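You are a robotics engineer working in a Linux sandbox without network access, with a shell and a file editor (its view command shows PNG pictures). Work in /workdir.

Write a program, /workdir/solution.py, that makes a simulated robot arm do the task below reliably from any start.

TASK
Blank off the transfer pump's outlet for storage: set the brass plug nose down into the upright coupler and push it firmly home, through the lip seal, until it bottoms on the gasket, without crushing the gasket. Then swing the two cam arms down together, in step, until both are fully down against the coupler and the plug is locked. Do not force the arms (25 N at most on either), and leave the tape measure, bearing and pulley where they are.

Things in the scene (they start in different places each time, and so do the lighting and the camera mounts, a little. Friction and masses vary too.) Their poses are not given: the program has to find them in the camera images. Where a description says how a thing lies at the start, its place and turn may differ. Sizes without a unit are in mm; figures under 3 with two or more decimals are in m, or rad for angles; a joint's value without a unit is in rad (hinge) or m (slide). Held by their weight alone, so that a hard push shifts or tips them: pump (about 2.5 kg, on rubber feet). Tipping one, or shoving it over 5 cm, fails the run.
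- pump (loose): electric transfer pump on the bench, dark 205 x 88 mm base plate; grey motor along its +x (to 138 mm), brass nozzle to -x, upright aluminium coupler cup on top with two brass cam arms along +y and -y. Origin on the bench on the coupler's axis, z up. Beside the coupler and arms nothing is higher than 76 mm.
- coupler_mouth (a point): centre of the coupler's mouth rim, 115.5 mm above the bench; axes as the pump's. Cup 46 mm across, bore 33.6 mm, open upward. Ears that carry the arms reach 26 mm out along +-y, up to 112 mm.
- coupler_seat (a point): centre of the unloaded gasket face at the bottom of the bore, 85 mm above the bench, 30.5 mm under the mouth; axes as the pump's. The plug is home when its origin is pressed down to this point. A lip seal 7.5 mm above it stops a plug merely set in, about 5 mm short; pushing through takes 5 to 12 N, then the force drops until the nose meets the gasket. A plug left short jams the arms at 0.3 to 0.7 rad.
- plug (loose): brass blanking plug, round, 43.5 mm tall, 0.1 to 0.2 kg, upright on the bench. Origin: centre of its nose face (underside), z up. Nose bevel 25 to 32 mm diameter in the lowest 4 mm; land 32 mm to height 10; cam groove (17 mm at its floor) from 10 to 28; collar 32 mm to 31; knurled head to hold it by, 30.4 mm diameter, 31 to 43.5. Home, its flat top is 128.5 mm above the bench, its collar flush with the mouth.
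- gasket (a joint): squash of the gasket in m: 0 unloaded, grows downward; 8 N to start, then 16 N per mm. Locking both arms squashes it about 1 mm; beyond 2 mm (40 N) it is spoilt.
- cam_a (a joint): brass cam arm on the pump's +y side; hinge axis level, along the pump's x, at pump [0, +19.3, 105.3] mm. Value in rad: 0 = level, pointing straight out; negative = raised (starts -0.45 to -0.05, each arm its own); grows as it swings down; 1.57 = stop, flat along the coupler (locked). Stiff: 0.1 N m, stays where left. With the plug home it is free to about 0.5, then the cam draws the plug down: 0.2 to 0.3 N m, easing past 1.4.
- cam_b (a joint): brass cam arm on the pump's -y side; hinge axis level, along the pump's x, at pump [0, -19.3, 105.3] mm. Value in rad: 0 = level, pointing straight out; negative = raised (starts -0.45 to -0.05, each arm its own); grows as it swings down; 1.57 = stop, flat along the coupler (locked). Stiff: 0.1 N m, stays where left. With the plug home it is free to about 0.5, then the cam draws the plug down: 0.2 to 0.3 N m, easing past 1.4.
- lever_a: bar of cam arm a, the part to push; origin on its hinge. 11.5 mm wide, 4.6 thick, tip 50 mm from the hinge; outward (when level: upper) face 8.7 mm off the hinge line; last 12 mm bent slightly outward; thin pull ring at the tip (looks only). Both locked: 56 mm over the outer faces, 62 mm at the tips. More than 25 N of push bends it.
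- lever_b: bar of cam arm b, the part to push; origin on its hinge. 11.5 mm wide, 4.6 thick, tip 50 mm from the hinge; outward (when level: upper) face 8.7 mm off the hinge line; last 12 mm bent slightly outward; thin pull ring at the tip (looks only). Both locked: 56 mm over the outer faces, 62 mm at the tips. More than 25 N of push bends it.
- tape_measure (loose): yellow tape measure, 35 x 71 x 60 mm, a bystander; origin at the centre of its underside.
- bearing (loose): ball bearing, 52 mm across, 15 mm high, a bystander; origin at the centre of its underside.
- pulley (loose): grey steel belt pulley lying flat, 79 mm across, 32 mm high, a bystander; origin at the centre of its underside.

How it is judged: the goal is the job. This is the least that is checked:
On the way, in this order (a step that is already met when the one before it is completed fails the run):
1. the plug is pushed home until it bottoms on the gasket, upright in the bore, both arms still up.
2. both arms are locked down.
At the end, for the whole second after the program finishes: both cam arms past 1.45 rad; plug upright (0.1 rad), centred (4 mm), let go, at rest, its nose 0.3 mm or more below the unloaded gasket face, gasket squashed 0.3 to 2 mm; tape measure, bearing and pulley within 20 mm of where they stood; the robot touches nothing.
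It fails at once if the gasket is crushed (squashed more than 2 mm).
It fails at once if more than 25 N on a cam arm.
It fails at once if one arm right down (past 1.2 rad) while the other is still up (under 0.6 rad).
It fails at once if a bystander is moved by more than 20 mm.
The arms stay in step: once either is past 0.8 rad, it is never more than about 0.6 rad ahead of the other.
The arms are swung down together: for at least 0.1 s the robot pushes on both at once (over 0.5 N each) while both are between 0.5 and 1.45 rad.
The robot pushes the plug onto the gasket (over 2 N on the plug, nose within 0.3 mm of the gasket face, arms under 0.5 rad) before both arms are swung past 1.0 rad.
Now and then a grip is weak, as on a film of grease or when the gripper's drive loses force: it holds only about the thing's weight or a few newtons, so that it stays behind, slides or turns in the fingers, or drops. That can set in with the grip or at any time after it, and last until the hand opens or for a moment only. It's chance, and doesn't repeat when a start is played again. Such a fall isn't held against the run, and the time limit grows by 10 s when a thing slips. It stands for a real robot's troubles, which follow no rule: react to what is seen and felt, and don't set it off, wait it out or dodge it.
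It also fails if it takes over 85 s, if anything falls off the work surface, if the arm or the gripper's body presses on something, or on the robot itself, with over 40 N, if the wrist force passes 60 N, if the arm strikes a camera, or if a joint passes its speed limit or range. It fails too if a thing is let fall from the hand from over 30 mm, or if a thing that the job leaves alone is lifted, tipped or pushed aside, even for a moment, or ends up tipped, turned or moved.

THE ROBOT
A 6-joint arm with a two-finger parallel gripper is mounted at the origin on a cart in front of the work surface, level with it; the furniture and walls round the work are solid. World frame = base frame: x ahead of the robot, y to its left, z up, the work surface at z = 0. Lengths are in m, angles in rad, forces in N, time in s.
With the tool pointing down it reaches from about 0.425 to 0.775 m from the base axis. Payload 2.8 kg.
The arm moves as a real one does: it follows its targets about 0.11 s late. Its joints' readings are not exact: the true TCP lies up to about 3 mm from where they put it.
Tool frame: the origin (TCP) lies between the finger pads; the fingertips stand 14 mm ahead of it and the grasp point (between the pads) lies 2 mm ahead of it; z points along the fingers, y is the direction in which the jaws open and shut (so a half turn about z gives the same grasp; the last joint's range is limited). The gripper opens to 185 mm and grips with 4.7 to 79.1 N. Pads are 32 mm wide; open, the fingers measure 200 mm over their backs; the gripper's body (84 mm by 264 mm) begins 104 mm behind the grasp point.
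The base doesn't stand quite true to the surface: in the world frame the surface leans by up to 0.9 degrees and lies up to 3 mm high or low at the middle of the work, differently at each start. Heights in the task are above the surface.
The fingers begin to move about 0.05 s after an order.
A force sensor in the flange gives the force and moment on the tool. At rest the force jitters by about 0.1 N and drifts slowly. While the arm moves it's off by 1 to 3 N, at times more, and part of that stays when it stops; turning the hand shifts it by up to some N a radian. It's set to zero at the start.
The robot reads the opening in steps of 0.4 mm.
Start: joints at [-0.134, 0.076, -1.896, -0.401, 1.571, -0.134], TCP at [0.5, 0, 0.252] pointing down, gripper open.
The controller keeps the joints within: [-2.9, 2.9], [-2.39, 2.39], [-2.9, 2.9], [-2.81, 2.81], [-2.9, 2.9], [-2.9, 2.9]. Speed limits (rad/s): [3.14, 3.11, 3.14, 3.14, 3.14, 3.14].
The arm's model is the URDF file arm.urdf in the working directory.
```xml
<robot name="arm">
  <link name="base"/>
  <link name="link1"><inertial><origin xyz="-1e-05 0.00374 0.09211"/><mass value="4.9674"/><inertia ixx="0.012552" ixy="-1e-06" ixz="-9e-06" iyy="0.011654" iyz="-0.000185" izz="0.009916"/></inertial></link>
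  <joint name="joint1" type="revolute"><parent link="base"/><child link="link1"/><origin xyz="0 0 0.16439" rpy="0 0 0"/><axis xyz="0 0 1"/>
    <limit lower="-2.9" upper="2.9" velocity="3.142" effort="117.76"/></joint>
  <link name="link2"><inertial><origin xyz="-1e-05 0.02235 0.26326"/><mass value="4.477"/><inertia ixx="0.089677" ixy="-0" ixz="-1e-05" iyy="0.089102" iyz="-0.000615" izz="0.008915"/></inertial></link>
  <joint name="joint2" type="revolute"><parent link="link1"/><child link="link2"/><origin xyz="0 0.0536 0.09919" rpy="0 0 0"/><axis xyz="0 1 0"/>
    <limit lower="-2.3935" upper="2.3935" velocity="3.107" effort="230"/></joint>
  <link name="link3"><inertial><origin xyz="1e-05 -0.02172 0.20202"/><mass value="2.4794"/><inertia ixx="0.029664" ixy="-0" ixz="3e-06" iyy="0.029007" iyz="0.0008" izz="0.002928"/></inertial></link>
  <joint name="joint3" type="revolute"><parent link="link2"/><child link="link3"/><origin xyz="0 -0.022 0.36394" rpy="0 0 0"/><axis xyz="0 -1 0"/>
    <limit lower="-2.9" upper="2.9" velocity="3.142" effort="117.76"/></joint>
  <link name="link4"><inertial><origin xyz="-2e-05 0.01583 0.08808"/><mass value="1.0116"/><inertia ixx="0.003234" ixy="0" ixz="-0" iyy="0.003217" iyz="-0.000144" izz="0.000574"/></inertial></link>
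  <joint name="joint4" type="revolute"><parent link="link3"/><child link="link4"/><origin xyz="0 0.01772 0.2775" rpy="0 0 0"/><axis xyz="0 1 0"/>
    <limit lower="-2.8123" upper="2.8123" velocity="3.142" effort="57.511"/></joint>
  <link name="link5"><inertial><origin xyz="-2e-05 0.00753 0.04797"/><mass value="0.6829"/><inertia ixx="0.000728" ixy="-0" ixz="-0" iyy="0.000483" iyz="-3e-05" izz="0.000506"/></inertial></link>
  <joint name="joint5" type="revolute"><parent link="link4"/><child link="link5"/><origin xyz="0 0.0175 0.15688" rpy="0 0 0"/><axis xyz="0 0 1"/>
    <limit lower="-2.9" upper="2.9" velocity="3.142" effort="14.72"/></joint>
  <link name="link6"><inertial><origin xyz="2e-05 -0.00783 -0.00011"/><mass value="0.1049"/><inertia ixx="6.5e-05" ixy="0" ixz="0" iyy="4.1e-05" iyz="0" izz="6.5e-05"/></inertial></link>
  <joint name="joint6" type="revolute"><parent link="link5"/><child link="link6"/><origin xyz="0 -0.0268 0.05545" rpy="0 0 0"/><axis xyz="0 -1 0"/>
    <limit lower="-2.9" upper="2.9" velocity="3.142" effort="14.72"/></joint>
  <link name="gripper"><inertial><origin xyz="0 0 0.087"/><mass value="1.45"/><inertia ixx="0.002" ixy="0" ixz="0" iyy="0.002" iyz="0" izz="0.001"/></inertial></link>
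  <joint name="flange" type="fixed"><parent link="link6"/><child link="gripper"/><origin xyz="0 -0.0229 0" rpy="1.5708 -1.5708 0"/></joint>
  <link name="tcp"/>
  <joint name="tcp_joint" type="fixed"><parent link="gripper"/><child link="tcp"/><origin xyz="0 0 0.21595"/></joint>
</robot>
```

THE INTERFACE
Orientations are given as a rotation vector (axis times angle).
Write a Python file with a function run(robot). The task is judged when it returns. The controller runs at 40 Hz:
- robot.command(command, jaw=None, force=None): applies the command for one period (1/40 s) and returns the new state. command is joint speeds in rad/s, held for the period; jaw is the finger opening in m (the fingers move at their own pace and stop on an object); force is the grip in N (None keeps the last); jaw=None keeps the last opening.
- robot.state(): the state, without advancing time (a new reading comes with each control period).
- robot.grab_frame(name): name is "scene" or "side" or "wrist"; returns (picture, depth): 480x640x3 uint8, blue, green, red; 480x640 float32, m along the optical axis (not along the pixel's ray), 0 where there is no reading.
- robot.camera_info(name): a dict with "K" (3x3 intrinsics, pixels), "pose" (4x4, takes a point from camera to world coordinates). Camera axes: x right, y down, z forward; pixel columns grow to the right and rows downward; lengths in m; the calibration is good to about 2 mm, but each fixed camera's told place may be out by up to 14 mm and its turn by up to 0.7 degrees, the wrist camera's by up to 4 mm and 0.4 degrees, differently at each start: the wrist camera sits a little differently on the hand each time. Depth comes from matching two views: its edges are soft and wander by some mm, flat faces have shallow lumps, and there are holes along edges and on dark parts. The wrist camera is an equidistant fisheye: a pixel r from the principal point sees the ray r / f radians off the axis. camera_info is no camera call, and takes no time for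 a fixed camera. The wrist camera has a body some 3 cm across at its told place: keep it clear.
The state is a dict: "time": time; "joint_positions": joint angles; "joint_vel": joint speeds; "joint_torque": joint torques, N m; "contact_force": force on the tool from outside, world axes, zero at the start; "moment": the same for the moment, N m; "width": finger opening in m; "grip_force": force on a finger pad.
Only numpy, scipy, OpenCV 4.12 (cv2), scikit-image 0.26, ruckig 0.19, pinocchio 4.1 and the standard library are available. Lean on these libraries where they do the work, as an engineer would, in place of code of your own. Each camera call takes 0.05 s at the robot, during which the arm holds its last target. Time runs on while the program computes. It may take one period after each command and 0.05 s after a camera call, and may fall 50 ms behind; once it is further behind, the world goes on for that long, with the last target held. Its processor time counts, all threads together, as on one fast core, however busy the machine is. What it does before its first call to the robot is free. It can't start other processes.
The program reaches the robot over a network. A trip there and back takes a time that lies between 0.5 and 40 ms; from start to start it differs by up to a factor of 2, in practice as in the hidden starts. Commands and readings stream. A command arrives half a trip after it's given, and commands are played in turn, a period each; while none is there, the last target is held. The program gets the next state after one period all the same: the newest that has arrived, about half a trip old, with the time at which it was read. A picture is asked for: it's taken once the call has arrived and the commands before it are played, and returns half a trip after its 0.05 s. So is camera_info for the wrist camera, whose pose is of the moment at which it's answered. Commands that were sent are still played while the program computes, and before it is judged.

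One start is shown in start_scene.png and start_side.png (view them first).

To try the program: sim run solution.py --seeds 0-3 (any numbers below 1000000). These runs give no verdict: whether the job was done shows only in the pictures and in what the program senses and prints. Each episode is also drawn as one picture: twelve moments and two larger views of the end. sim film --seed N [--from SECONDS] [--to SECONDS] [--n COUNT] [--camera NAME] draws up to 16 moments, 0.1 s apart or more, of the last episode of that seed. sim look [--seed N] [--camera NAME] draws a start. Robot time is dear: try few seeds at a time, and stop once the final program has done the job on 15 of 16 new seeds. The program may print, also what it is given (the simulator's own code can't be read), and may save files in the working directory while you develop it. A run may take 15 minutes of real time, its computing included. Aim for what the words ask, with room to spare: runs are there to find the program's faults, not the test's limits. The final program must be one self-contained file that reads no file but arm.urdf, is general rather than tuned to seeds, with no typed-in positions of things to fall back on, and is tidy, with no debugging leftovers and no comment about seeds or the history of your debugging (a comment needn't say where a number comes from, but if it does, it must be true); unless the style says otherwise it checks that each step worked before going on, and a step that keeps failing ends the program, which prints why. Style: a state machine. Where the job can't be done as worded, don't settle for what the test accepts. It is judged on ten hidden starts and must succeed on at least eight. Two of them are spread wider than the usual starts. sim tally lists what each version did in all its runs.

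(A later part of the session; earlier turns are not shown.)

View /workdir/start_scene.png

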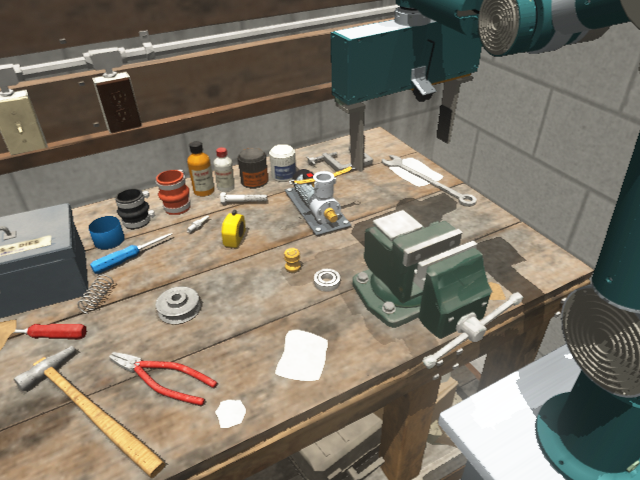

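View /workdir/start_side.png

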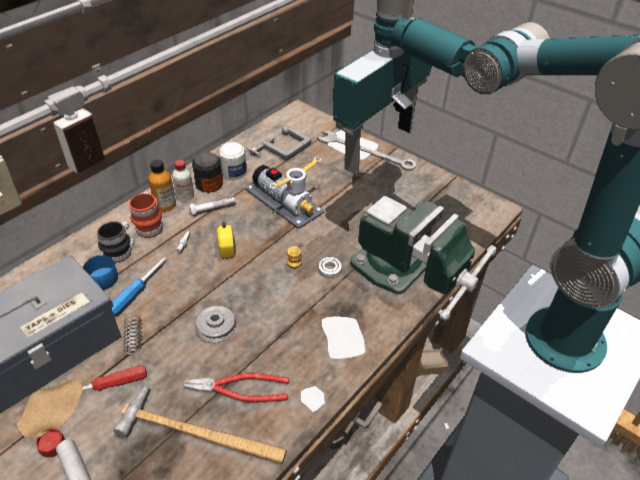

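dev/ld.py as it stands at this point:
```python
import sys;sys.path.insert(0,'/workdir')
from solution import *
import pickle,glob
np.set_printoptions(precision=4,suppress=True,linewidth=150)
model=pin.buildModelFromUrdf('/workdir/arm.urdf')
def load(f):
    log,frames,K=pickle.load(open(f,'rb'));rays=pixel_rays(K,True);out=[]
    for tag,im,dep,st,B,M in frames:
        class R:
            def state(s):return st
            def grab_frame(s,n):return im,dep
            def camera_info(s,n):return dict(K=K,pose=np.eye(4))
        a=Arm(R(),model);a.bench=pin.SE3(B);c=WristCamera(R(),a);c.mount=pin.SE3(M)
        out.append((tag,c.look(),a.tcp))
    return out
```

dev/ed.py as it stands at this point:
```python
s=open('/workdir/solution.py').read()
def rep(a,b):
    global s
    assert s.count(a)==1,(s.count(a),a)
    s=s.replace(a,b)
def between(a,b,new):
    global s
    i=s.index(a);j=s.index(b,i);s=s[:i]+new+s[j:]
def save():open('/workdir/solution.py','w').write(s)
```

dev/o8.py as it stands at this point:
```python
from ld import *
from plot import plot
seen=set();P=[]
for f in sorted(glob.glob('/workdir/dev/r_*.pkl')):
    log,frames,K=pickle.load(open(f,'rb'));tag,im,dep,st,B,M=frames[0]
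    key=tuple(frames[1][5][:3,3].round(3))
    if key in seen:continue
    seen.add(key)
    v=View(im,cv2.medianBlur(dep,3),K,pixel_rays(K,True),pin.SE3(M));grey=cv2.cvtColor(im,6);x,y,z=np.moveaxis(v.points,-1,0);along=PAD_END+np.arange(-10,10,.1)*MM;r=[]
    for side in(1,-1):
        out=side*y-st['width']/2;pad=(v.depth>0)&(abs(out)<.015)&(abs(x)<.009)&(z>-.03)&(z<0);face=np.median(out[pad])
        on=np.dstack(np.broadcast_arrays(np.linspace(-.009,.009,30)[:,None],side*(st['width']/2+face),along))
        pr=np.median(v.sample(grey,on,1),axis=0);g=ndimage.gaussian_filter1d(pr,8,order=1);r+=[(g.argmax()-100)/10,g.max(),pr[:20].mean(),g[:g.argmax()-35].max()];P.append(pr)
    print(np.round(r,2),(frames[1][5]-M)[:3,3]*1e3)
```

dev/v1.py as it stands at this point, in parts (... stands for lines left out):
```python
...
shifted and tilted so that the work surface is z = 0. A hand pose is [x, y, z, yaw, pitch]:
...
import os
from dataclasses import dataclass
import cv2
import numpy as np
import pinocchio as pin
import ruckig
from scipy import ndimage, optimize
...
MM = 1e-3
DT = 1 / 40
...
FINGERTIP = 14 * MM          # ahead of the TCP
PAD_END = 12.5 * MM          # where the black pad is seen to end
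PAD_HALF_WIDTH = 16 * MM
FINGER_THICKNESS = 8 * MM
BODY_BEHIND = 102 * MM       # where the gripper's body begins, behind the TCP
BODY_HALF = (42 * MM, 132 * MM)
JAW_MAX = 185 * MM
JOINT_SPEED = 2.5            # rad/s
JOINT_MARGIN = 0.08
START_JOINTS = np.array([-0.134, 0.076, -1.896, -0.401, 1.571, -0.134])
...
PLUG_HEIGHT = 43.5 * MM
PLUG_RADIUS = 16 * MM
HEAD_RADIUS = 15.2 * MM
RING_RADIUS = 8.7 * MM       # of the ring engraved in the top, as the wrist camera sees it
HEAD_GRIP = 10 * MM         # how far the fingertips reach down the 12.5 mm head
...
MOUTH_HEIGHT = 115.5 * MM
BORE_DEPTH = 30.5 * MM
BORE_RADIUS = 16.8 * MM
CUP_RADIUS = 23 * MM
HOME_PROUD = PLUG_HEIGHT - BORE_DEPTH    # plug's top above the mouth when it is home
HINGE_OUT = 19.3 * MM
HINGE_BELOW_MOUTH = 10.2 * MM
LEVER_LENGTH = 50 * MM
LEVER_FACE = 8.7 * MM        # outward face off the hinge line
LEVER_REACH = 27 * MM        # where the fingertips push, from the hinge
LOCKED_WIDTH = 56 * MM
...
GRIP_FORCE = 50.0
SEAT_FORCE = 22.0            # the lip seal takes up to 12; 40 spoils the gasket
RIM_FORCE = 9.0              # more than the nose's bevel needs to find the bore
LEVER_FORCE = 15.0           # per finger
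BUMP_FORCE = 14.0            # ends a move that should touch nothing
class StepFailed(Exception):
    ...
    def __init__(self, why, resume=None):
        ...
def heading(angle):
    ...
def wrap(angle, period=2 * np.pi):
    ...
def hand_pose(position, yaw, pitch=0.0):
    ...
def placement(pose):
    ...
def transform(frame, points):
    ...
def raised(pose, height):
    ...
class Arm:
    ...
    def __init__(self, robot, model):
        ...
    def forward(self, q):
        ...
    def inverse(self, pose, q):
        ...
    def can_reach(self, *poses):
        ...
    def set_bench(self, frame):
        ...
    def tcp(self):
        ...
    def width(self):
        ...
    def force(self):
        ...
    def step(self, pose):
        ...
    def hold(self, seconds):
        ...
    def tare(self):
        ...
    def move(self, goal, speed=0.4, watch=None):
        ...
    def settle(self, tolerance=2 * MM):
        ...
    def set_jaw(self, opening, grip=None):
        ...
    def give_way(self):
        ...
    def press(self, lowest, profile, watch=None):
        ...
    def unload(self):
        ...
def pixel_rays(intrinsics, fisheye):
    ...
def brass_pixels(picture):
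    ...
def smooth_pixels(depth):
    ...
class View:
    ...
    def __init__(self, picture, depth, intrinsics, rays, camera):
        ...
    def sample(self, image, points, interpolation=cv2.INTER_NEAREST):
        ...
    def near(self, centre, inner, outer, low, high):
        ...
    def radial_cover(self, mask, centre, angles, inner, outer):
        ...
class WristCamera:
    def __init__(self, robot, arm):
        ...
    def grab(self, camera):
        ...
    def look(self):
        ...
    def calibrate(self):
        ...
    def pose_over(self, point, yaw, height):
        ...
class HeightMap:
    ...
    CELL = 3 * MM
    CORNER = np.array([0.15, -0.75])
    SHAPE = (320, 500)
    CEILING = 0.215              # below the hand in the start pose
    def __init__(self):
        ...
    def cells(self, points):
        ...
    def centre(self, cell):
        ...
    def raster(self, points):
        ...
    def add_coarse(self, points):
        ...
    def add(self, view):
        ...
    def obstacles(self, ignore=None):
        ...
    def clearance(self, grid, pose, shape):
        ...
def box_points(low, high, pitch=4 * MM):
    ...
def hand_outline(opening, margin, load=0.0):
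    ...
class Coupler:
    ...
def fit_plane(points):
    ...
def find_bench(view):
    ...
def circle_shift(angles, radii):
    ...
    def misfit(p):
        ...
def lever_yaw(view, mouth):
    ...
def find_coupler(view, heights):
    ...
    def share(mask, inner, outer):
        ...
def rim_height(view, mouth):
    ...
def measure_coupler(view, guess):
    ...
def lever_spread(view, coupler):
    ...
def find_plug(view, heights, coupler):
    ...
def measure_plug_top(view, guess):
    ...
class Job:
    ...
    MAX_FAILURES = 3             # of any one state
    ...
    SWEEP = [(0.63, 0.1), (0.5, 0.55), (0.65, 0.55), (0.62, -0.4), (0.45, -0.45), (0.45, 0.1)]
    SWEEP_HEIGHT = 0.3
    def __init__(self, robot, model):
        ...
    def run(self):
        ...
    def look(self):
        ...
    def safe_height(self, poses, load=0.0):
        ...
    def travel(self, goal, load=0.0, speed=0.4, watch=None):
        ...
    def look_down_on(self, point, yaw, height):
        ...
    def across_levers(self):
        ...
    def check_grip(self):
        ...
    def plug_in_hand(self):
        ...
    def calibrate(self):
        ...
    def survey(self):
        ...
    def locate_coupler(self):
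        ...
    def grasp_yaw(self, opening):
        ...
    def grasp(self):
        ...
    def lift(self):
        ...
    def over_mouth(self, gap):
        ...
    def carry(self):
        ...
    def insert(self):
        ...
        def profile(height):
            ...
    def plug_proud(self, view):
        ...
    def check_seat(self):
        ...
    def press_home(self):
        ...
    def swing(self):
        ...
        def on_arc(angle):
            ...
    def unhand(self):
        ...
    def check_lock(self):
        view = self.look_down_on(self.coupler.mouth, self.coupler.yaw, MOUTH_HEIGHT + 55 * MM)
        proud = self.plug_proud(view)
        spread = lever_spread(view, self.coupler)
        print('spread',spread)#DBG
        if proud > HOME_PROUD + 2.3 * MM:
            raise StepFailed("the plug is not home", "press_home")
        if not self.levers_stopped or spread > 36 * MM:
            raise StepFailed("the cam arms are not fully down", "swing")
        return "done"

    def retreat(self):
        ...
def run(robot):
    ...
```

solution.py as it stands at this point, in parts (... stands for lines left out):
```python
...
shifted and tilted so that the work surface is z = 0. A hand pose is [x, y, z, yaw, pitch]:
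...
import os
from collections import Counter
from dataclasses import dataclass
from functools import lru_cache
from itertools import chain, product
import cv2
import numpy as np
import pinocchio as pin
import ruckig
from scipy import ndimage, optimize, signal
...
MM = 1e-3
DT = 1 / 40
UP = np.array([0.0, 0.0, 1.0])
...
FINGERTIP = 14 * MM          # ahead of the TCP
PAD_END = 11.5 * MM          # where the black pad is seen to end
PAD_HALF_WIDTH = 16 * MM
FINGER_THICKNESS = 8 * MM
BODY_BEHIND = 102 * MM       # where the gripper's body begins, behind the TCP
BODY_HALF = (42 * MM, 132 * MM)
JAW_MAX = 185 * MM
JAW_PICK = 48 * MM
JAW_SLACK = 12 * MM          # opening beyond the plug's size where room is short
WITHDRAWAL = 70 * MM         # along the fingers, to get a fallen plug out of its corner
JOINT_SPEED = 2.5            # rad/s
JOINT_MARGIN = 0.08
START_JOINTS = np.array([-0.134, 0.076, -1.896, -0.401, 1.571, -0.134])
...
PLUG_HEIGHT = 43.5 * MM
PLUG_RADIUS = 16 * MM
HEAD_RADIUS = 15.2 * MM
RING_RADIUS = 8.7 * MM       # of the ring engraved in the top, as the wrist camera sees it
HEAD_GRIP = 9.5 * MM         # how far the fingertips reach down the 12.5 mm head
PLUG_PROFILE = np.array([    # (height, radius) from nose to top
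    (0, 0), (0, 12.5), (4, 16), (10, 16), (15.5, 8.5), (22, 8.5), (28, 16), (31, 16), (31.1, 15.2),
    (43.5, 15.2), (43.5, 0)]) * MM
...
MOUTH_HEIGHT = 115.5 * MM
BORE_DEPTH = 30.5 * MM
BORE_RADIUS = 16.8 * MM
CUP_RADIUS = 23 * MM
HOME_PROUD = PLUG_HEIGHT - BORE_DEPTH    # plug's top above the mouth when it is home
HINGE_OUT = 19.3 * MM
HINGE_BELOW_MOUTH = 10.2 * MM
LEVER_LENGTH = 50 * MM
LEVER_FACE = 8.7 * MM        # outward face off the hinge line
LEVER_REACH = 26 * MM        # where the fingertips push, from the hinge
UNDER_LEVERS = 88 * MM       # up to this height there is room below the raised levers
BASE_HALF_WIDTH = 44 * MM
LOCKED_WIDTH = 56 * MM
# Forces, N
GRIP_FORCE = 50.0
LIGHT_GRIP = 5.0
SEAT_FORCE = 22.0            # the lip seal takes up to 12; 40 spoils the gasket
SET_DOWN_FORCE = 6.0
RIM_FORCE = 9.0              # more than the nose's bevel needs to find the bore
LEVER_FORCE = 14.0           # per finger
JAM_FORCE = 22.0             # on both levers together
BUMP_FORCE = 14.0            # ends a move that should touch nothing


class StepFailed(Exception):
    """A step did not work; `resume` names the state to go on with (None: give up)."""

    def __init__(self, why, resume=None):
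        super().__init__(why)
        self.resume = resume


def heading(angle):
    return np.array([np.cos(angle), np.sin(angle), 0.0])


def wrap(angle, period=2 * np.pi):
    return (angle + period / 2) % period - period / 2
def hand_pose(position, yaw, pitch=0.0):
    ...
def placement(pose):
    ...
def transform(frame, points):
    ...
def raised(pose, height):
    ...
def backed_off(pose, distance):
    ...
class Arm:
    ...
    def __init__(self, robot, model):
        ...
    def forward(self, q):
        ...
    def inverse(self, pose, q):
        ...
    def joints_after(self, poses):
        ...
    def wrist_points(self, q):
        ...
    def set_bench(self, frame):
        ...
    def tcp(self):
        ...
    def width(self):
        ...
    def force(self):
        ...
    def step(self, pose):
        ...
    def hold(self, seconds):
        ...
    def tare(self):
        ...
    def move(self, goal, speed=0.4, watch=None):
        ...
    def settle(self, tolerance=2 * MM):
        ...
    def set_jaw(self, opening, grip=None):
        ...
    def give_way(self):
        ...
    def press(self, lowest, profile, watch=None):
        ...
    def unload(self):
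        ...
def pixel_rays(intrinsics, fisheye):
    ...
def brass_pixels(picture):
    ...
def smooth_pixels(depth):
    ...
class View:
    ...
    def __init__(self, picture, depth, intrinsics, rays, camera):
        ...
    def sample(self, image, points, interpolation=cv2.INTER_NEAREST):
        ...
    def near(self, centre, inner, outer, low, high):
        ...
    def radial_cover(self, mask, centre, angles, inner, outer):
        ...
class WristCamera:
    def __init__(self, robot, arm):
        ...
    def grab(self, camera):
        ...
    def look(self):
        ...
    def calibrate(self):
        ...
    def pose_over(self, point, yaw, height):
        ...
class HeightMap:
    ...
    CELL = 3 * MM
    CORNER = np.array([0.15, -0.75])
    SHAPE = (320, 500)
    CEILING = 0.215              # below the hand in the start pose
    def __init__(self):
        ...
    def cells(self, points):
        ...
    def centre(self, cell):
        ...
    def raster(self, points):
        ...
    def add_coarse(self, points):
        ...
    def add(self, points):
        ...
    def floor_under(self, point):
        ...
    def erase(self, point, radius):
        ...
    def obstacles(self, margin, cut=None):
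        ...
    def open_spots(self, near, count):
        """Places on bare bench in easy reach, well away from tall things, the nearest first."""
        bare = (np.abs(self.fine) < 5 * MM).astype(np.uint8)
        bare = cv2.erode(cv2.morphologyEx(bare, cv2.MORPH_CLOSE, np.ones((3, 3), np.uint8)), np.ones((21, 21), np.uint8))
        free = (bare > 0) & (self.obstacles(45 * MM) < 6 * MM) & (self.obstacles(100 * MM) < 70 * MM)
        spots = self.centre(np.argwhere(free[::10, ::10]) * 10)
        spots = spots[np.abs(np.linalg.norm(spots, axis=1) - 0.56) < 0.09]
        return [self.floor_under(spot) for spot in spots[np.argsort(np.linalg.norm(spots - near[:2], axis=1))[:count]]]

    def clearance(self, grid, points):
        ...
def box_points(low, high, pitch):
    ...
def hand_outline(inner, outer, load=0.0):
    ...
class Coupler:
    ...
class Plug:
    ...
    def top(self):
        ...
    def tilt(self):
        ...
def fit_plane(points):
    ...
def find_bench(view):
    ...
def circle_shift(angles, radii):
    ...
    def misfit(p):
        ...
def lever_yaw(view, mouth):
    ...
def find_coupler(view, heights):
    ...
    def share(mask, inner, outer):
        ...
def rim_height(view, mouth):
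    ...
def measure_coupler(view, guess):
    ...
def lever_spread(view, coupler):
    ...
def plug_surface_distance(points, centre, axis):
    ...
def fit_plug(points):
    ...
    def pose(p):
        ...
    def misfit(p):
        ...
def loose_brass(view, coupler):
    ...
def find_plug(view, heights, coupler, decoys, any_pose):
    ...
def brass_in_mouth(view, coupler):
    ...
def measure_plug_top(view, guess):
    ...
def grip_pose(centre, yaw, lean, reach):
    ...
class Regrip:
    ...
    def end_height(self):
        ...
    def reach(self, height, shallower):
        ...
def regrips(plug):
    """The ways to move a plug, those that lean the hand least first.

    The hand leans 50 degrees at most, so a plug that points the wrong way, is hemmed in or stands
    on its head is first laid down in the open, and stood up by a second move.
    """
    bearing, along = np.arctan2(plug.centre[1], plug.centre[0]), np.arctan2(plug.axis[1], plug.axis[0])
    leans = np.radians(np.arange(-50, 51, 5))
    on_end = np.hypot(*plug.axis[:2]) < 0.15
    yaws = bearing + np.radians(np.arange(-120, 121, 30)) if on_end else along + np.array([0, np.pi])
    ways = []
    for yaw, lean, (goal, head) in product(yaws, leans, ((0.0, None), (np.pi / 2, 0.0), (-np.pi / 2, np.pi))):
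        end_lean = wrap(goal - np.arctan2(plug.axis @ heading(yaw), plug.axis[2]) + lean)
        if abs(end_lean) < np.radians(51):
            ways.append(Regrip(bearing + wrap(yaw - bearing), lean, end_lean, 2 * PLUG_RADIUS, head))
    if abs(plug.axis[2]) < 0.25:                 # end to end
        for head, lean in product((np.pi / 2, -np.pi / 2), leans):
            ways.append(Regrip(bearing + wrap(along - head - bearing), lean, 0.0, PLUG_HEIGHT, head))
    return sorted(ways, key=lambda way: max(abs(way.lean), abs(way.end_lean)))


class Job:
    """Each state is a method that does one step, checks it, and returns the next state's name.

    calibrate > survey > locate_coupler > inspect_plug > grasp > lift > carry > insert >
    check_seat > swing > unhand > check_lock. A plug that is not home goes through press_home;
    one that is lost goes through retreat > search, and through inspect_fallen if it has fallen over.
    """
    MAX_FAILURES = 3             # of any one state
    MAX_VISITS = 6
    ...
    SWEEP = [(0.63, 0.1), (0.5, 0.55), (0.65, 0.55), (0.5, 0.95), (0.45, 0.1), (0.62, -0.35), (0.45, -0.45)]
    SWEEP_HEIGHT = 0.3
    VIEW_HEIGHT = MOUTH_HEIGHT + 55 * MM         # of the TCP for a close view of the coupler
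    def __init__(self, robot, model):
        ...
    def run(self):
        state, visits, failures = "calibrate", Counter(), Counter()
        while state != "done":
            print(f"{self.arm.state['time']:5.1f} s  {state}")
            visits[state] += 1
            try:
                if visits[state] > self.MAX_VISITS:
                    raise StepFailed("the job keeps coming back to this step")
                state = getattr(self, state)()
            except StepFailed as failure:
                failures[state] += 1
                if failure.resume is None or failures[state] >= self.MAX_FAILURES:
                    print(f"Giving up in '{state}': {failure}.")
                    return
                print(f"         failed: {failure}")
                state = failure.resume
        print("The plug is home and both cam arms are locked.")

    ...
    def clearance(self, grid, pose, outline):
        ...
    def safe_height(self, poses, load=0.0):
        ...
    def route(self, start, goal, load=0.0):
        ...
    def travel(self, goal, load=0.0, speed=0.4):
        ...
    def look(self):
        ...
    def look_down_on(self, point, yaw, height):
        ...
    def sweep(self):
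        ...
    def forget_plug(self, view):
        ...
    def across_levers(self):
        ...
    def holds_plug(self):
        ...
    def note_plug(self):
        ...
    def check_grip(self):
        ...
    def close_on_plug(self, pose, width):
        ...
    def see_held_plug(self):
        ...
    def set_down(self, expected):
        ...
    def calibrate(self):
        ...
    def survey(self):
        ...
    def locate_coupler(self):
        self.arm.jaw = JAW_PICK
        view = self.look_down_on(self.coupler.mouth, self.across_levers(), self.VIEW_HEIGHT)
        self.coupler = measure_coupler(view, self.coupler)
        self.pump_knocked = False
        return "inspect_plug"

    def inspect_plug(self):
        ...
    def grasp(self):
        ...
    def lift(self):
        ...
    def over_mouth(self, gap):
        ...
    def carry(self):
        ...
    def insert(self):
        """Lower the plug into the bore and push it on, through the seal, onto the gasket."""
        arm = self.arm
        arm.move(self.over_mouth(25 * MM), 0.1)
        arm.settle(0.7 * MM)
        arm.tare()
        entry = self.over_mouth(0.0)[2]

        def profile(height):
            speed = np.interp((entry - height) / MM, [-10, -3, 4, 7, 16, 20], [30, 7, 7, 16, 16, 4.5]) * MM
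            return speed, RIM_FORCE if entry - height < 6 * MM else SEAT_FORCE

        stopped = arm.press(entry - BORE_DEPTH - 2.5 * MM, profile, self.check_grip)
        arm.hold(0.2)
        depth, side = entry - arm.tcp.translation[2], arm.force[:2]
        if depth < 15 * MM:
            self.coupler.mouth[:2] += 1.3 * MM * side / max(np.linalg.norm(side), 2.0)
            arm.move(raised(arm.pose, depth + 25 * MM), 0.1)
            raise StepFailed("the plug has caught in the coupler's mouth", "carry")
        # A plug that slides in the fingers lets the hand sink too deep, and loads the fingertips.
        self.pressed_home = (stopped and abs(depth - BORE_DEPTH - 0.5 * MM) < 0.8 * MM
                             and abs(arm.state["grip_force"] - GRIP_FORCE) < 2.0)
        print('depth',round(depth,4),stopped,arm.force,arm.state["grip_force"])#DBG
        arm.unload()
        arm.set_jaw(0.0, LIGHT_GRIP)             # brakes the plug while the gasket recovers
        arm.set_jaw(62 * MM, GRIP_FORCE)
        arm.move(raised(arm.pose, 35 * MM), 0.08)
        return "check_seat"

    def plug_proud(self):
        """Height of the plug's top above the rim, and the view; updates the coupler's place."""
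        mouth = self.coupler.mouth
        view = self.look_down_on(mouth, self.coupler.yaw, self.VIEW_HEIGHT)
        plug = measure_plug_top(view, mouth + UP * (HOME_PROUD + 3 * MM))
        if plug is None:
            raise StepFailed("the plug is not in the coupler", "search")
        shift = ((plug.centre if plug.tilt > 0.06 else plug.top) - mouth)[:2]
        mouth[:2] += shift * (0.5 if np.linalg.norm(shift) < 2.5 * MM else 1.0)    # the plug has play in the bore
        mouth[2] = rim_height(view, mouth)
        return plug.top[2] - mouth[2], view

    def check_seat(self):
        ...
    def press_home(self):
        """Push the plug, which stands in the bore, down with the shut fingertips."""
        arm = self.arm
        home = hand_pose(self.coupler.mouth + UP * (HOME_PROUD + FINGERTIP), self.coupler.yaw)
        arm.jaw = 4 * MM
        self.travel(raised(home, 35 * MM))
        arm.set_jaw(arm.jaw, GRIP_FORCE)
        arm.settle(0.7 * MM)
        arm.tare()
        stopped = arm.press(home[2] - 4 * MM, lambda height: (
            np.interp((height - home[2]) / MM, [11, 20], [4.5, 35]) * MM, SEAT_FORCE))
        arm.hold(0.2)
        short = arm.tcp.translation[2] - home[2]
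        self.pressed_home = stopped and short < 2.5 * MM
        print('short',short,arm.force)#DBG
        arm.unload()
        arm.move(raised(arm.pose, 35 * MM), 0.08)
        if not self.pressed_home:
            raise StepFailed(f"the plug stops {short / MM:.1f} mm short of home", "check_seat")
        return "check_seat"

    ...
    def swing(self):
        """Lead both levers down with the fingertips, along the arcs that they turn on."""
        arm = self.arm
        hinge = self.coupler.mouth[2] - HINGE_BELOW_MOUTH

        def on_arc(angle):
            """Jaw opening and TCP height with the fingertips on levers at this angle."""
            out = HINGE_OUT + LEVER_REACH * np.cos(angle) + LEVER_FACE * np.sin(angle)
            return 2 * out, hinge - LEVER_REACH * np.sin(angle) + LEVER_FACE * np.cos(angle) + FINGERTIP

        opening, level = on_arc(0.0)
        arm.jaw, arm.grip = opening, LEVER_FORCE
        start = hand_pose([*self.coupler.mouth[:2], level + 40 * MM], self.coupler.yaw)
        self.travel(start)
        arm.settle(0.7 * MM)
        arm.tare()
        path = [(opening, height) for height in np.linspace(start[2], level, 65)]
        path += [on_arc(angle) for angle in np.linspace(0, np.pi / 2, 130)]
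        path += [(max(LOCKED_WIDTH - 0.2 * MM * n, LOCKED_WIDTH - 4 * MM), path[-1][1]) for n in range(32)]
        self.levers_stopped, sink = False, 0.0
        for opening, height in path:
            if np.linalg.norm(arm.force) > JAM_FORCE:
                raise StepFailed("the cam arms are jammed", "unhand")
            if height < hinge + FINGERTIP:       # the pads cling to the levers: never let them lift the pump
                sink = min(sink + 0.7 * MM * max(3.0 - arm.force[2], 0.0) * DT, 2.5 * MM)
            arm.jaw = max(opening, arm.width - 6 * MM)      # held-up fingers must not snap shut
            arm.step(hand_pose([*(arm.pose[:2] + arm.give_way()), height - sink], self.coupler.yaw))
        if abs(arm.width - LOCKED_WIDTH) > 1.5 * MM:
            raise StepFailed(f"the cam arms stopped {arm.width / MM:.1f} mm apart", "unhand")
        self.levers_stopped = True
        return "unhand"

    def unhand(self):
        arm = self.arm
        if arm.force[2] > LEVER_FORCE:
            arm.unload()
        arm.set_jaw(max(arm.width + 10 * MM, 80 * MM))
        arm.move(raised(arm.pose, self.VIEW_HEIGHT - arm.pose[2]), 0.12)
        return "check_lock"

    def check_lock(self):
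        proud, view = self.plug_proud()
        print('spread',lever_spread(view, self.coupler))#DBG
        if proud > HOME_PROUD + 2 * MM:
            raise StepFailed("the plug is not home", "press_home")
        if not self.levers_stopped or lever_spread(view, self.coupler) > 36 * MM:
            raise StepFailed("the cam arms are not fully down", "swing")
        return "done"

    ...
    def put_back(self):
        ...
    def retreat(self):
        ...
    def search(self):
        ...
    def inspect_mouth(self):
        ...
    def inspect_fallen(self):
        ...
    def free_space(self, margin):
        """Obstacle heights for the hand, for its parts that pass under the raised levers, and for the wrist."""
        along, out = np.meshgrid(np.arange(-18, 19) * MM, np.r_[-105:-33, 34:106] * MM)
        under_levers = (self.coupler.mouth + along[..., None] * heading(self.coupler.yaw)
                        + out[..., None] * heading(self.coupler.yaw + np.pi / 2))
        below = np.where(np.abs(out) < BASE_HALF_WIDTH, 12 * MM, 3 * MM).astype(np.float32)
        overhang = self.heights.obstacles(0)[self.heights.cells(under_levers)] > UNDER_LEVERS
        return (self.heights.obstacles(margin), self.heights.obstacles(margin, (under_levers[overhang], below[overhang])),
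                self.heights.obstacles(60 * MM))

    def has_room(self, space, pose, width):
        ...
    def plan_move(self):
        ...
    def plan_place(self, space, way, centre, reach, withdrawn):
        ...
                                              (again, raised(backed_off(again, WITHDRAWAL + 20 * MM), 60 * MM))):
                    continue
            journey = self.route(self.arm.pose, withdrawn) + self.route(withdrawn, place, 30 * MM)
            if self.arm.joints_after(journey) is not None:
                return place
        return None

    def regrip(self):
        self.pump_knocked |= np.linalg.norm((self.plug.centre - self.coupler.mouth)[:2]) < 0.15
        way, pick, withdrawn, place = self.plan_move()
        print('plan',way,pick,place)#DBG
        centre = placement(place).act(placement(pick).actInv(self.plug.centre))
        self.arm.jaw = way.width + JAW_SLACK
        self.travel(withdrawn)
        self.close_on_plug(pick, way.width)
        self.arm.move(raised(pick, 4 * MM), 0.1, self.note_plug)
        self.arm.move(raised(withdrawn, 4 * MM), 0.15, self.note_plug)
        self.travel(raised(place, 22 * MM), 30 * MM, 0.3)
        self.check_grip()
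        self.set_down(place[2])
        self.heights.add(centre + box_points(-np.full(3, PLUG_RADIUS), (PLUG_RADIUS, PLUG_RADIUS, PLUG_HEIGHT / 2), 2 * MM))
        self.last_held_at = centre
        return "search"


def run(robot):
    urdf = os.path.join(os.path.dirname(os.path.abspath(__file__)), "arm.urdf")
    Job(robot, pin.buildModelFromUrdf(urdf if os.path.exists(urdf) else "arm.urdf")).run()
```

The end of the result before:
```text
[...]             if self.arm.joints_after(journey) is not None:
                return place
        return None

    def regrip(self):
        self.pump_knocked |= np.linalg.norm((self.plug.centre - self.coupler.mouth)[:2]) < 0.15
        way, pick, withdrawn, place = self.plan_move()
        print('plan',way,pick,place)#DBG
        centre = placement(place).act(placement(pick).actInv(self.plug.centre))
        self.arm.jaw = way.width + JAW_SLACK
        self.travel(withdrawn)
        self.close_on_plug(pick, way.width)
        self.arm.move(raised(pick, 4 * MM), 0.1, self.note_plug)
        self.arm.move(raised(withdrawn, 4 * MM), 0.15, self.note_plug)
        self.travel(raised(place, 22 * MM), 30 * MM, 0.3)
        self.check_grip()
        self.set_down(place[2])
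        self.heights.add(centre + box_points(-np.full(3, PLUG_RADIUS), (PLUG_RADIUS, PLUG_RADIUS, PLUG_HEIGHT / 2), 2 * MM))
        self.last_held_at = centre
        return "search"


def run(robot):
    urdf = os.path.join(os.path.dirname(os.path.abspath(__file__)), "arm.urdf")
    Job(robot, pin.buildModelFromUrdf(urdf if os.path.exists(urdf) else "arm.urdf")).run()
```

```bash
cd /workdir/dev; cat > o10.py <<'E'
from ld import *
R=[]
for f in sorted(glob.glob('/workdir/dev/r_*.pkl'))[2:]:
    for tag,v,T in load(f):
        if tag in('inspect_plug','grasp','check_seat','check_lock'):
            c=v.camera.translation.copy();c[2]=.0435 if tag in('inspect_plug','grasp') else .129
            m=v.near(c,0,.013,-.005,.006)&v.solid
            if m.sum()>300:
                p=v.picture[m].astype(float);R.append((np.percentile(p[:,1]/p[:,0],35),np.median(p[:,2]/p[:,1]),np.median(p[:,2]),v.brass[m].mean()))
R=np.array(R);print(len(R),R.min(0),R.max(0));print(R[np.argsort(R[:,0])[:5]]);print(R[np.argsort(R[:,1])[:5]])
E
python o10.py; python - <<'E'
from ed import *
import ed,re
rep('''        print('depth',round(depth,4),stopped,arm.force,arm.state["grip_force"])#DBG\n''','''        report(f"pushed {depth / MM:.1f} mm in with {arm.force[2]:.0f} N"
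               + ("" if self.pressed_home else ", but the plug has slid in the fingers"))\n''')
rep('''        print('short',short,arm.force)#DBG\n''','''        report(f"pushed with {arm.force[2]:.0f} N")\n''')
rep('''        print('spread',lever_spread(view, self.coupler))#DBG\n''','''        spread = lever_spread(view, self.coupler)
        report(f"the cam arms show {spread / MM:.0f} mm out from the axis")\n''')
rep("or lever_spread(view, self.coupler) > 36 * MM","or spread > 36 * MM")
rep('''        return plug.top[2] - mouth[2], view''','''        proud = plug.top[2] - mouth[2]
        report(f"the plug's top is {proud / MM:.1f} mm above the rim")
        return proud, view''')
rep('''        self.levers_stopped = True
''','''        report(f"the fingers stopped {arm.width / MM:.1f} mm apart with {arm.state['grip_force']:.0f} N")
        self.levers_stopped = True
''')
rep('''print(f"         failed: {failure}")''','''report(f"failed: {failure}")''')
rep("def heading(angle):",'''def report(text):
    print(" " * 11 + text)


def heading(angle):''')
ed.s=''.join(l for l in ed.s.splitlines(True) if '#DBG' not in l)
rep("JAM_FORCE = 22.0 ","JAM_FORCE = 18.0 ")
rep('''    urdf = os.path.join(os.path.dirname(os.path.abspath(__file__)), "arm.urdf")
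    Job(robot, pin.buildModelFromUrdf(urdf if os.path.exists(urdf) else "arm.urdf")).run()''','''    urdf = "arm.urdf" if os.path.exists("arm.urdf") else os.path.join(os.path.dirname(__file__), "arm.urdf")
    Job(robot, pin.buildModelFromUrdf(urdf)).run()''')
rep('''        self.heights.add(centre + box_points(-np.full(3, PLUG_RADIUS), (PLUG_RADIUS, PLUG_RADIUS, PLUG_HEIGHT / 2), 2 * MM))
''','''        half = np.array([PLUG_RADIUS, PLUG_RADIUS, PLUG_HEIGHT / 2])
        self.heights.add(box_points(centre - half, centre + half, 2 * MM))
''')
rep('''        return (self.heights.obstacles(margin), self.heights.obstacles(margin, (under_levers[overhang], below[overhang])),
                self.heights.obstacles(60 * MM))''','''        cut = under_levers[overhang], below[overhang]
        return self.heights.obstacles(margin), self.heights.obstacles(margin, cut), self.heights.obstacles(60 * MM)''')
rep('''        bare = cv2.erode(cv2.morphologyEx(bare, cv2.MORPH_CLOSE, np.ones((3, 3), np.uint8)), np.ones((21, 21), np.uint8))
''','''        bare = cv2.morphologyEx(bare, cv2.MORPH_CLOSE, np.ones((3, 3), np.uint8))
        bare = cv2.erode(bare, np.ones((21, 21), np.uint8))
''')
rep('''    def regrip(self):
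''','''    def regrip(self):
        """Take the fallen plug and set it down in the open, upright if the hand can turn it so."""
''')
rep('''    one that is lost goes through retreat > search, and through inspect_fallen if it has fallen over.''','''    a weak grip through put_back; a lost plug through retreat > search, and then through
    inspect_fallen > regrip if it has fallen over, or inspect_mouth if it is on the coupler.''')
save()
E
cd ..; awk 'length>120{print FILENAME": "FNR}' solution.py; sed -n 368,720p solution.py
```

```text
99 [  1.6558   0.988  134.       0.7444] [  2.4118   1.2972 255.       0.9087]
[[  1.6558   1.     254.       0.7444]
 [  1.803    1.0625 255.       0.8242]
 [  1.8281   1.0581 255.       0.8328]
 [  1.8372   1.0759 255.       0.8357]
 [  1.8581   0.988  245.       0.8382]]
[[  1.8582   0.988  245.       0.8444]
 [  1.8581   0.988  245.       0.8382]
 [  2.036    0.9955 224.       0.854 ]
 [  2.036    0.9955 224.       0.8517]
 [  1.6558   1.     254.       0.7444]]
            pad = finger & (np.abs(x) < 9 * MM) & (z > -0.03)
            if pad.sum() < 50:
                raise StepFailed("the wrist camera does not see the fingers", "calibrate")
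            face = np.median(out[pad])
            front = np.median(x[finger & (out > face + 4 * MM) & (out < face + 8 * MM)])
            across = np.linspace(-9 * MM, 9 * MM, 30)[:, None]
            on_pad = np.dstack(np.broadcast_arrays(across, side * (self.arm.width / 2 + face), along))
            profile = np.median(view.sample(grey, on_pad, cv2.INTER_LINEAR), axis=0)
            steps = signal.find_peaks(ndimage.gaussian_filter1d(profile, 8, order=1), height=0.6)[0]
            errors.append([front - PAD_HALF_WIDTH, side * face, along[steps[0]] - PAD_END if len(steps) else np.nan])
        error = np.nanmean(errors, axis=0)
        if not np.linalg.norm(error) < 9 * MM:
            raise StepFailed("the fingers are not where the wrist camera expects them", "calibrate")
        self.mount = pin.SE3(self.mount.rotation, self.mount.translation - error)

    def pose_over(self, point, yaw, height):
        """Hand pose, with the TCP at `height`, that puts the camera straight above a point."""
        pose = hand_pose([point[0], point[1], height], yaw)
        pose[:2] -= (placement(pose).rotation @ self.mount.translation)[:2]
        return pose


class HeightMap:
    """Top heights over the bench, from the wrist camera where it has seen, else the fixed ones."""
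    CELL = 3 * MM
    CORNER = np.array([0.15, -0.75])
    SHAPE = (320, 500)
    CEILING = 0.215              # below the hand in the start pose

    def __init__(self):
        self.fine = np.full(self.SHAPE, -np.inf, np.float32)
        self.coarse = np.zeros(self.SHAPE, np.float32)

    def cells(self, points):
        index = np.floor((points[..., :2] - self.CORNER) / self.CELL).astype(int)
        return tuple(np.moveaxis(np.clip(index, 0, np.array(self.SHAPE) - 1), -1, 0))

    def centre(self, cell):
        return self.CORNER + (np.array(cell) + 0.5) * self.CELL

    def raster(self, points):
        points = points[points[:, 2] < self.CEILING]
        grid = np.full(self.SHAPE, -np.inf, np.float32)
        np.maximum.at(grid, self.cells(points), points[:, 2])
        return grid

    def add_coarse(self, points):
        self.coarse = np.maximum(self.coarse, self.raster(points))

    def add(self, points):
        grid = self.raster(points)
        bare = np.isfinite(grid) & (self.fine < 6 * MM)       # elsewhere a view may see under an overhang
        self.fine = np.where(bare, grid, np.maximum(grid, self.fine))

    def floor_under(self, point):
        """The place on the bench below a point, at the height at which the bench is seen there."""
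        row, column = self.cells(np.asarray(point))
        patch = self.fine[max(row - 30, 0):row + 30, max(column - 30, 0):column + 30]
        bench = patch[np.abs(patch) < 6 * MM]
        return np.array([point[0], point[1], np.median(bench) - 0.5 * MM if len(bench) else 0.0])

    def erase(self, point, radius):
        row, column = self.cells(np.asarray(point))
        cv2.circle(self.fine, (int(column), int(row)), round(radius / self.CELL), self.floor_under(point)[2], -1)

    def obstacles(self, margin, cut=None):
        """Heights, with everything widened by `margin`; `cut` = (points, heights) caps some first."""
        filled = np.where(np.isfinite(self.fine), self.fine, cv2.dilate(self.fine, np.ones((3, 3), np.uint8)))
        grid = np.where(np.isfinite(filled), filled, self.coarse)
        if cut:
            np.minimum.at(grid, self.cells(cut[0]), cut[1])
        size = 2 * round(margin / self.CELL) + 1
        return cv2.dilate(grid, cv2.getStructuringElement(cv2.MORPH_ELLIPSE, (size, size)))

    def open_spots(self, near, count):
        """Places on bare bench in easy reach, well away from tall things, the nearest first."""
        bare = (np.abs(self.fine) < 5 * MM).astype(np.uint8)
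        bare = cv2.morphologyEx(bare, cv2.MORPH_CLOSE, np.ones((3, 3), np.uint8))
        bare = cv2.erode(bare, np.ones((21, 21), np.uint8))
        free = (bare > 0) & (self.obstacles(45 * MM) < 6 * MM) & (self.obstacles(100 * MM) < 70 * MM)
        spots = self.centre(np.argwhere(free[::10, ::10]) * 10)
        spots = spots[np.abs(np.linalg.norm(spots, axis=1) - 0.56) < 0.09]
        return [self.floor_under(spot) for spot in spots[np.argsort(np.linalg.norm(spots - near[:2], axis=1))[:count]]]

    def clearance(self, grid, points):
        """Least height of the points above the obstacles in `grid`."""
        return np.min(points[:, 2] - grid[self.cells(points)])


def box_points(low, high, pitch):
    """Points on the faces of a box."""
    axes = [np.linspace(a, b, int((b - a) / pitch) + 2) for a, b in zip(low, high)]
    points = np.stack(np.meshgrid(*axes), axis=-1).reshape(-1, 3)
    return points[np.any(np.isclose(points, low) | np.isclose(points, high), axis=1)]


@lru_cache
def hand_outline(inner, outer, load=0.0):
    """Tool-frame points on the hand, its jaws at any opening from `inner` to `outer`.

    `load` is how far a plug in the fingers sticks out beyond their tips.
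    """
    finger = box_points((-PAD_HALF_WIDTH, inner / 2, -BODY_BEHIND),
                        (PAD_HALF_WIDTH, outer / 2 + FINGER_THICKNESS, FINGERTIP), 7 * MM)
    parts = [finger, finger * [1, -1, 1],
             box_points((-BODY_HALF[0], -BODY_HALF[1], -0.2), (*BODY_HALF, -BODY_BEHIND), 14 * MM),
             box_points((0.04, -0.03, -0.22), (0.09, 0.01, -0.175), 14 * MM)]      # the camera
    if load:
        parts.append(box_points((-0.022, -PLUG_RADIUS, 0), (0.022, PLUG_RADIUS, FINGERTIP + load), 7 * MM))
    return np.vstack(parts)


# ------------------------------------------------------------------------------- perception

@dataclass
class Coupler:
    mouth: np.ndarray
    yaw: float                   # hand yaw at which the jaws open along the cam arms


@dataclass
class Plug:
    centre: np.ndarray           # halfway up its axis
    axis: np.ndarray             # unit vector from nose to head

    @property
    def top(self):
        return self.centre + self.axis * PLUG_HEIGHT / 2

    @property
    def tilt(self):
        return np.arccos(np.clip(self.axis[2], -1, 1))


def fit_plane(points):
    """Robust (slope x, slope y, offset) of z over x and y."""
    design = np.c_[points[:, :2], np.ones(len(points))].astype(float)
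    keep = np.abs(points[:, 2] - np.median(points[:, 2])) < 10 * MM
    for band in (4 * MM, 2 * MM, 1.5 * MM, 1.5 * MM):
        plane = np.linalg.lstsq(design[keep], points[keep, 2], rcond=None)[0]
        keep = np.abs(points[:, 2] - design @ plane) < band
    return plane


def find_bench(view):
    points = view.points[view.solid & (np.abs(view.height) < 25 * MM)][::10]
    if len(points) < 1000:
        raise StepFailed("the work surface is not in view")
    slope_x, slope_y, offset = fit_plane(points)
    return pin.SE3(pin.exp3(np.array([slope_y, -slope_x, 0.0])), np.array([0.0, 0.0, offset]))


def circle_shift(angles, radii):
    """Robust centre of an edge that lies at `radii` on spokes at `angles`, and its scatter."""
    def misfit(p):
        return p[0] * np.cos(angles) + p[1] * np.sin(angles) + p[2] - radii / MM

    fit = optimize.least_squares(misfit, [0.0, 0.0, np.median(radii) / MM], loss="soft_l1", f_scale=0.3)
    return np.array([fit.x[0], fit.x[1], 0.0]) * MM, np.median(np.abs(fit.fun)) * MM


def lever_yaw(view, mouth):
    """Hand yaw that lines the jaws up with the two raised brass arms, or None."""
    arms = view.points[view.brass & view.near(mouth, 28 * MM, 66 * MM, -10 * MM, 28 * MM)][:, :2] - mouth[:2]
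    if len(arms) < 40:
        return None
    axis = np.linalg.svd(arms - arms.mean(axis=0), full_matrices=False)[2][0]
    along = arms @ axis
    if min(np.sum(along > 0), np.sum(along < 0)) < 10:
        return None
    return wrap(np.arctan2(axis[1], axis[0]) - np.pi / 2, np.pi)


def find_coupler(view, heights):
    """A hollow ring at the mouth's height with a brass arm on either side, or None."""
    grid = heights.raster(view.points[view.solid | (view.brass & (view.depth > 0.15))])
    distance = np.hypot(*np.mgrid[-15:16, -15:16]) * heights.CELL

    def share(mask, inner, outer):
        kernel = ((distance >= inner) & (distance <= outer)).astype(np.float32)
        return cv2.filter2D(mask.astype(np.float32), -1, kernel / kernel.sum())

    rim = np.abs(grid - MOUTH_HEIGHT) < 9 * MM
    score = share(rim, BORE_RADIUS, CUP_RADIUS) - share(rim, 0, 11 * MM) - share(rim, 30 * MM, 45 * MM)
    for _ in range(3):
        cell = np.unravel_index(np.argmax(score), score.shape)
        if score[cell] < 0.3:
            break
        mouth = np.array([*heights.centre(cell), MOUTH_HEIGHT])
        yaw = lever_yaw(view, mouth)
        if yaw is not None:
            return Coupler(mouth, yaw)
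        cv2.circle(score, (int(cell[1]), int(cell[0])), 12, 0.0, -1)
    return None


def rim_height(view, mouth):
    rim = view.height[view.near(mouth, 18.5 * MM, 22 * MM, -8 * MM, 8 * MM) & ~view.brass & view.solid]
    if len(rim) < 60:
        raise StepFailed("the coupler's rim is not where it was seen", "survey")
    return np.median(rim)


def measure_coupler(view, guess):
    """Fit the rim's inner and outer edge in a view from straight above."""
    mouth = guess.mouth.copy()
    angles = np.linspace(0, 2 * np.pi, 72, endpoint=False)
    clear_of_ears = np.abs(np.cos(angles - guess.yaw)) > 0.6
    middle = (BORE_RADIUS + CUP_RADIUS) / 2
    for _ in range(4):
        mouth[2] = rim_height(view, mouth)
        rim = view.height > mouth[2] - 4 * MM
        inner = middle - view.radial_cover(rim, mouth, angles, middle - 9 * MM, middle)
        outer = middle + view.radial_cover(rim, mouth, angles[clear_of_ears], middle, middle + 9 * MM)
        edges = np.r_[inner - np.median(inner), outer - np.median(outer)]
        shift, scatter = circle_shift(np.r_[angles, angles[clear_of_ears]], edges)
        mouth += shift
    yaw = lever_yaw(view, mouth)
    if yaw is None or scatter > 1.2 * MM or abs(np.median(inner) - BORE_RADIUS) > 3 * MM:
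        raise StepFailed("the coupler does not look like an open cup with two arms", "survey")
    return Coupler(mouth, yaw)


def lever_spread(view, coupler):
    """How far out the further cam arm shows from above, at the level of a locked arm's tip."""
    centre = coupler.mouth - [0, 0, HINGE_BELOW_MOUTH + LEVER_LENGTH]
    out = np.arange(20, 90, 0.25) * MM
    across = np.linspace(-3 * MM, 3 * MM, 7)[:, None, None] * heading(coupler.yaw)
    spread = 0.0
    for side in (1, -1):
        strip = centre + across + out[None, :, None] * heading(coupler.yaw + side * np.pi / 2)
        lever = view.sample(view.brass, strip).mean(axis=0) > 0.5
        lever &= (out < 45 * MM) | (np.median(view.sample(view.height, strip), axis=0) > centre[2])
        spread = max(spread, out[lever].max(initial=0.0))
    return spread


def plug_surface_distance(points, centre, axis):
    offset = points - centre
    along = offset @ axis
    section = np.c_[along + PLUG_HEIGHT / 2, np.linalg.norm(offset - along[:, None] * axis, axis=1)]
    edges, to_point = np.diff(PLUG_PROFILE, axis=0), section[:, None] - PLUG_PROFILE[:-1]
    share = np.clip(np.sum(to_point * edges, axis=2) / np.sum(edges ** 2, axis=1), 0, 1)
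    gaps = np.linalg.norm(to_point - share[..., None] * edges, axis=2)
    rows, nearest = np.arange(len(points)), np.argmin(gaps, axis=1)
    outward = edges[nearest, 0] * to_point[rows, nearest, 1] - edges[nearest, 1] * to_point[rows, nearest, 0]
    return np.sign(outward) * gaps[rows, nearest]


def fit_plug(points):
    """The pose in which the plug's shape best explains the points, and the misfit (m)."""
    points = points[::max(len(points) // 250, 1)].astype(float)
    middle = np.r_[np.mean(np.percentile(points[:, :2], [3, 97], axis=0), axis=0), np.percentile(points[:, 2], 95)]
    starts = [(middle - UP * PLUG_RADIUS, heading(angle)) for angle in np.arange(6) * np.pi / 3]
    starts += [(middle - UP * PLUG_HEIGHT / 2, axis) for axis in (UP, -UP)]

    def pose(p):
        return p[:3] * MM, p[3:] / np.linalg.norm(p[3:])

    def misfit(p):
        return np.r_[plug_surface_distance(points, *pose(p)) / MM, np.linalg.norm(p[3:]) - 20]

    best = min((optimize.least_squares(misfit, np.r_[centre / MM, 20 * axis], loss="soft_l1", max_nfev=15)
                for centre, axis in starts), key=lambda fit: fit.cost)
    return Plug(*pose(best.x)), np.mean(np.minimum(np.abs(best.fun), 5)) * MM


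def loose_brass(view, coupler):
    """Mask of brass low enough to be the plug, without the pump's nozzle."""
    mask = view.brass & view.solid & (view.height > 10 * MM) & (view.height < 72 * MM)
    offset = view.points[mask] - coupler.mouth
    along, across = offset @ heading(coupler.yaw), offset @ heading(coupler.yaw + np.pi / 2)
    mask[mask] = (np.abs(along) > 68 * MM) | (np.abs(across) > 16 * MM)
    return mask


def find_plug(view, heights, coupler, decoys, any_pose):
    """The brass thing in reach that has the plug's shape, or None."""
    points = view.points[loose_brass(view, coupler)]
    labels, _ = ndimage.label(ndimage.binary_dilation(np.isfinite(heights.raster(points))), np.ones((3, 3)))
    owner = labels[heights.cells(points)]
    best, best_misfit = None, 1.3 * MM
    for label in np.flatnonzero(np.bincount(owner) > 50):
        blob = points[owner == label]
        sides = np.array(cv2.minAreaRect(np.ascontiguousarray(blob[:, :2]) / np.float32(MM))[1])
        top = np.percentile(blob[:, 2], 90)
        if (sides.min() < 20 or sides.max() > 52 or not 26 * MM < top < 54 * MM
                or np.linalg.norm(blob[0, :2]) > 0.85
                or any(np.linalg.norm(np.mean(blob[:, :2], axis=0) - decoy[:2]) < 30 * MM for decoy in decoys)):
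            continue
        if any_pose:
            plug, misfit = fit_plug(blob)
        else:
            face = blob[blob[:, 2] > top - 3 * MM]
            plug = Plug(np.mean(face, axis=0) - UP * PLUG_HEIGHT / 2, UP)
            misfit = max(abs(top - PLUG_HEIGHT) / 7, np.abs(sides - 30).max() * MM / 10)
        if misfit < best_misfit:
            best, best_misfit = plug, misfit
    return best


def brass_in_mouth(view, coupler):
    """Points of a plug that is in or on the coupler's mouth (none if the mouth is free)."""
    brass = view.brass & view.solid
    if np.sum(brass & view.near(coupler.mouth, 0, BORE_RADIUS, -10 * MM, 55 * MM)) < 60:
        return np.empty((0, 3))
    points = view.points[brass & view.near(coupler.mouth, 0, 40 * MM, -10 * MM, 55 * MM)]
    offset = points - coupler.mouth
    on_lever = ((np.abs(offset @ heading(coupler.yaw)) < 8 * MM) & (offset[:, 2] < 12 * MM)
                & (np.linalg.norm(offset[:, :2], axis=1) > CUP_RADIUS))
    return points[~on_lever]


def measure_plug_top(view, guess):
    """The plug whose flat top is near `guess`, centred by the ring engraved there; or None."""
    face = view.points[view.brass & view.near(guess, 0, HEAD_RADIUS + 8 * MM, -12 * MM, 14 * MM)]
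    if len(face) < 300:
        return None
    top = np.mean(face[face[:, 2] > np.percentile(face[:, 2], 90) - 5 * MM], axis=0).astype(float)
    blue, green, _ = cv2.split(view.picture.astype(np.float32))
    paleness = (blue + 1) / (green + 1)
    angles = np.linspace(0, 2 * np.pi, 48, endpoint=False)
    radii = np.arange(4, 13, 0.2) * MM
    for _ in range(3):
        face = view.points[view.near(top, 0, 11 * MM, -8 * MM, 8 * MM)]
        if len(face) < 150:
            return None
        plane = fit_plane(face - top)
        top[2] += plane[2]
        spokes = np.array([heading(a) for a in angles])[:, None] * radii[None, :, None]
        spokes[..., 2] = spokes[..., :2] @ plane[:2]
        profile = ndimage.gaussian_filter1d(view.sample(paleness, top + spokes, cv2.INTER_LINEAR), 2, axis=1)
        ring = radii[np.argmax(profile, axis=1)]
        shift, scatter = circle_shift(angles, ring)
        top += shift
    if scatter > 0.5 * MM or abs(np.median(ring) - RING_RADIUS) > 1 * MM:
        return None
    axis = np.array([-plane[0], -plane[1], 1.0]) / np.hypot(1.0, np.hypot(plane[0], plane[1]))
    return Plug(top - axis * PLUG_HEIGHT / 2, axis)


# ------------------------------------------------------------------------------------ the job

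def grip_pose(centre, yaw, lean, reach):
    """Hand leaning back towards `yaw` by `lean`, its fingertips `reach` beyond a plug's centre."""
    pose = hand_pose(centre, yaw, -lean)
    return backed_off(pose, FINGERTIP - reach)


@dataclass
class Regrip:
    """A way to take a fallen plug and to turn it about the jaw axis before setting it down."""
    yaw: float
```

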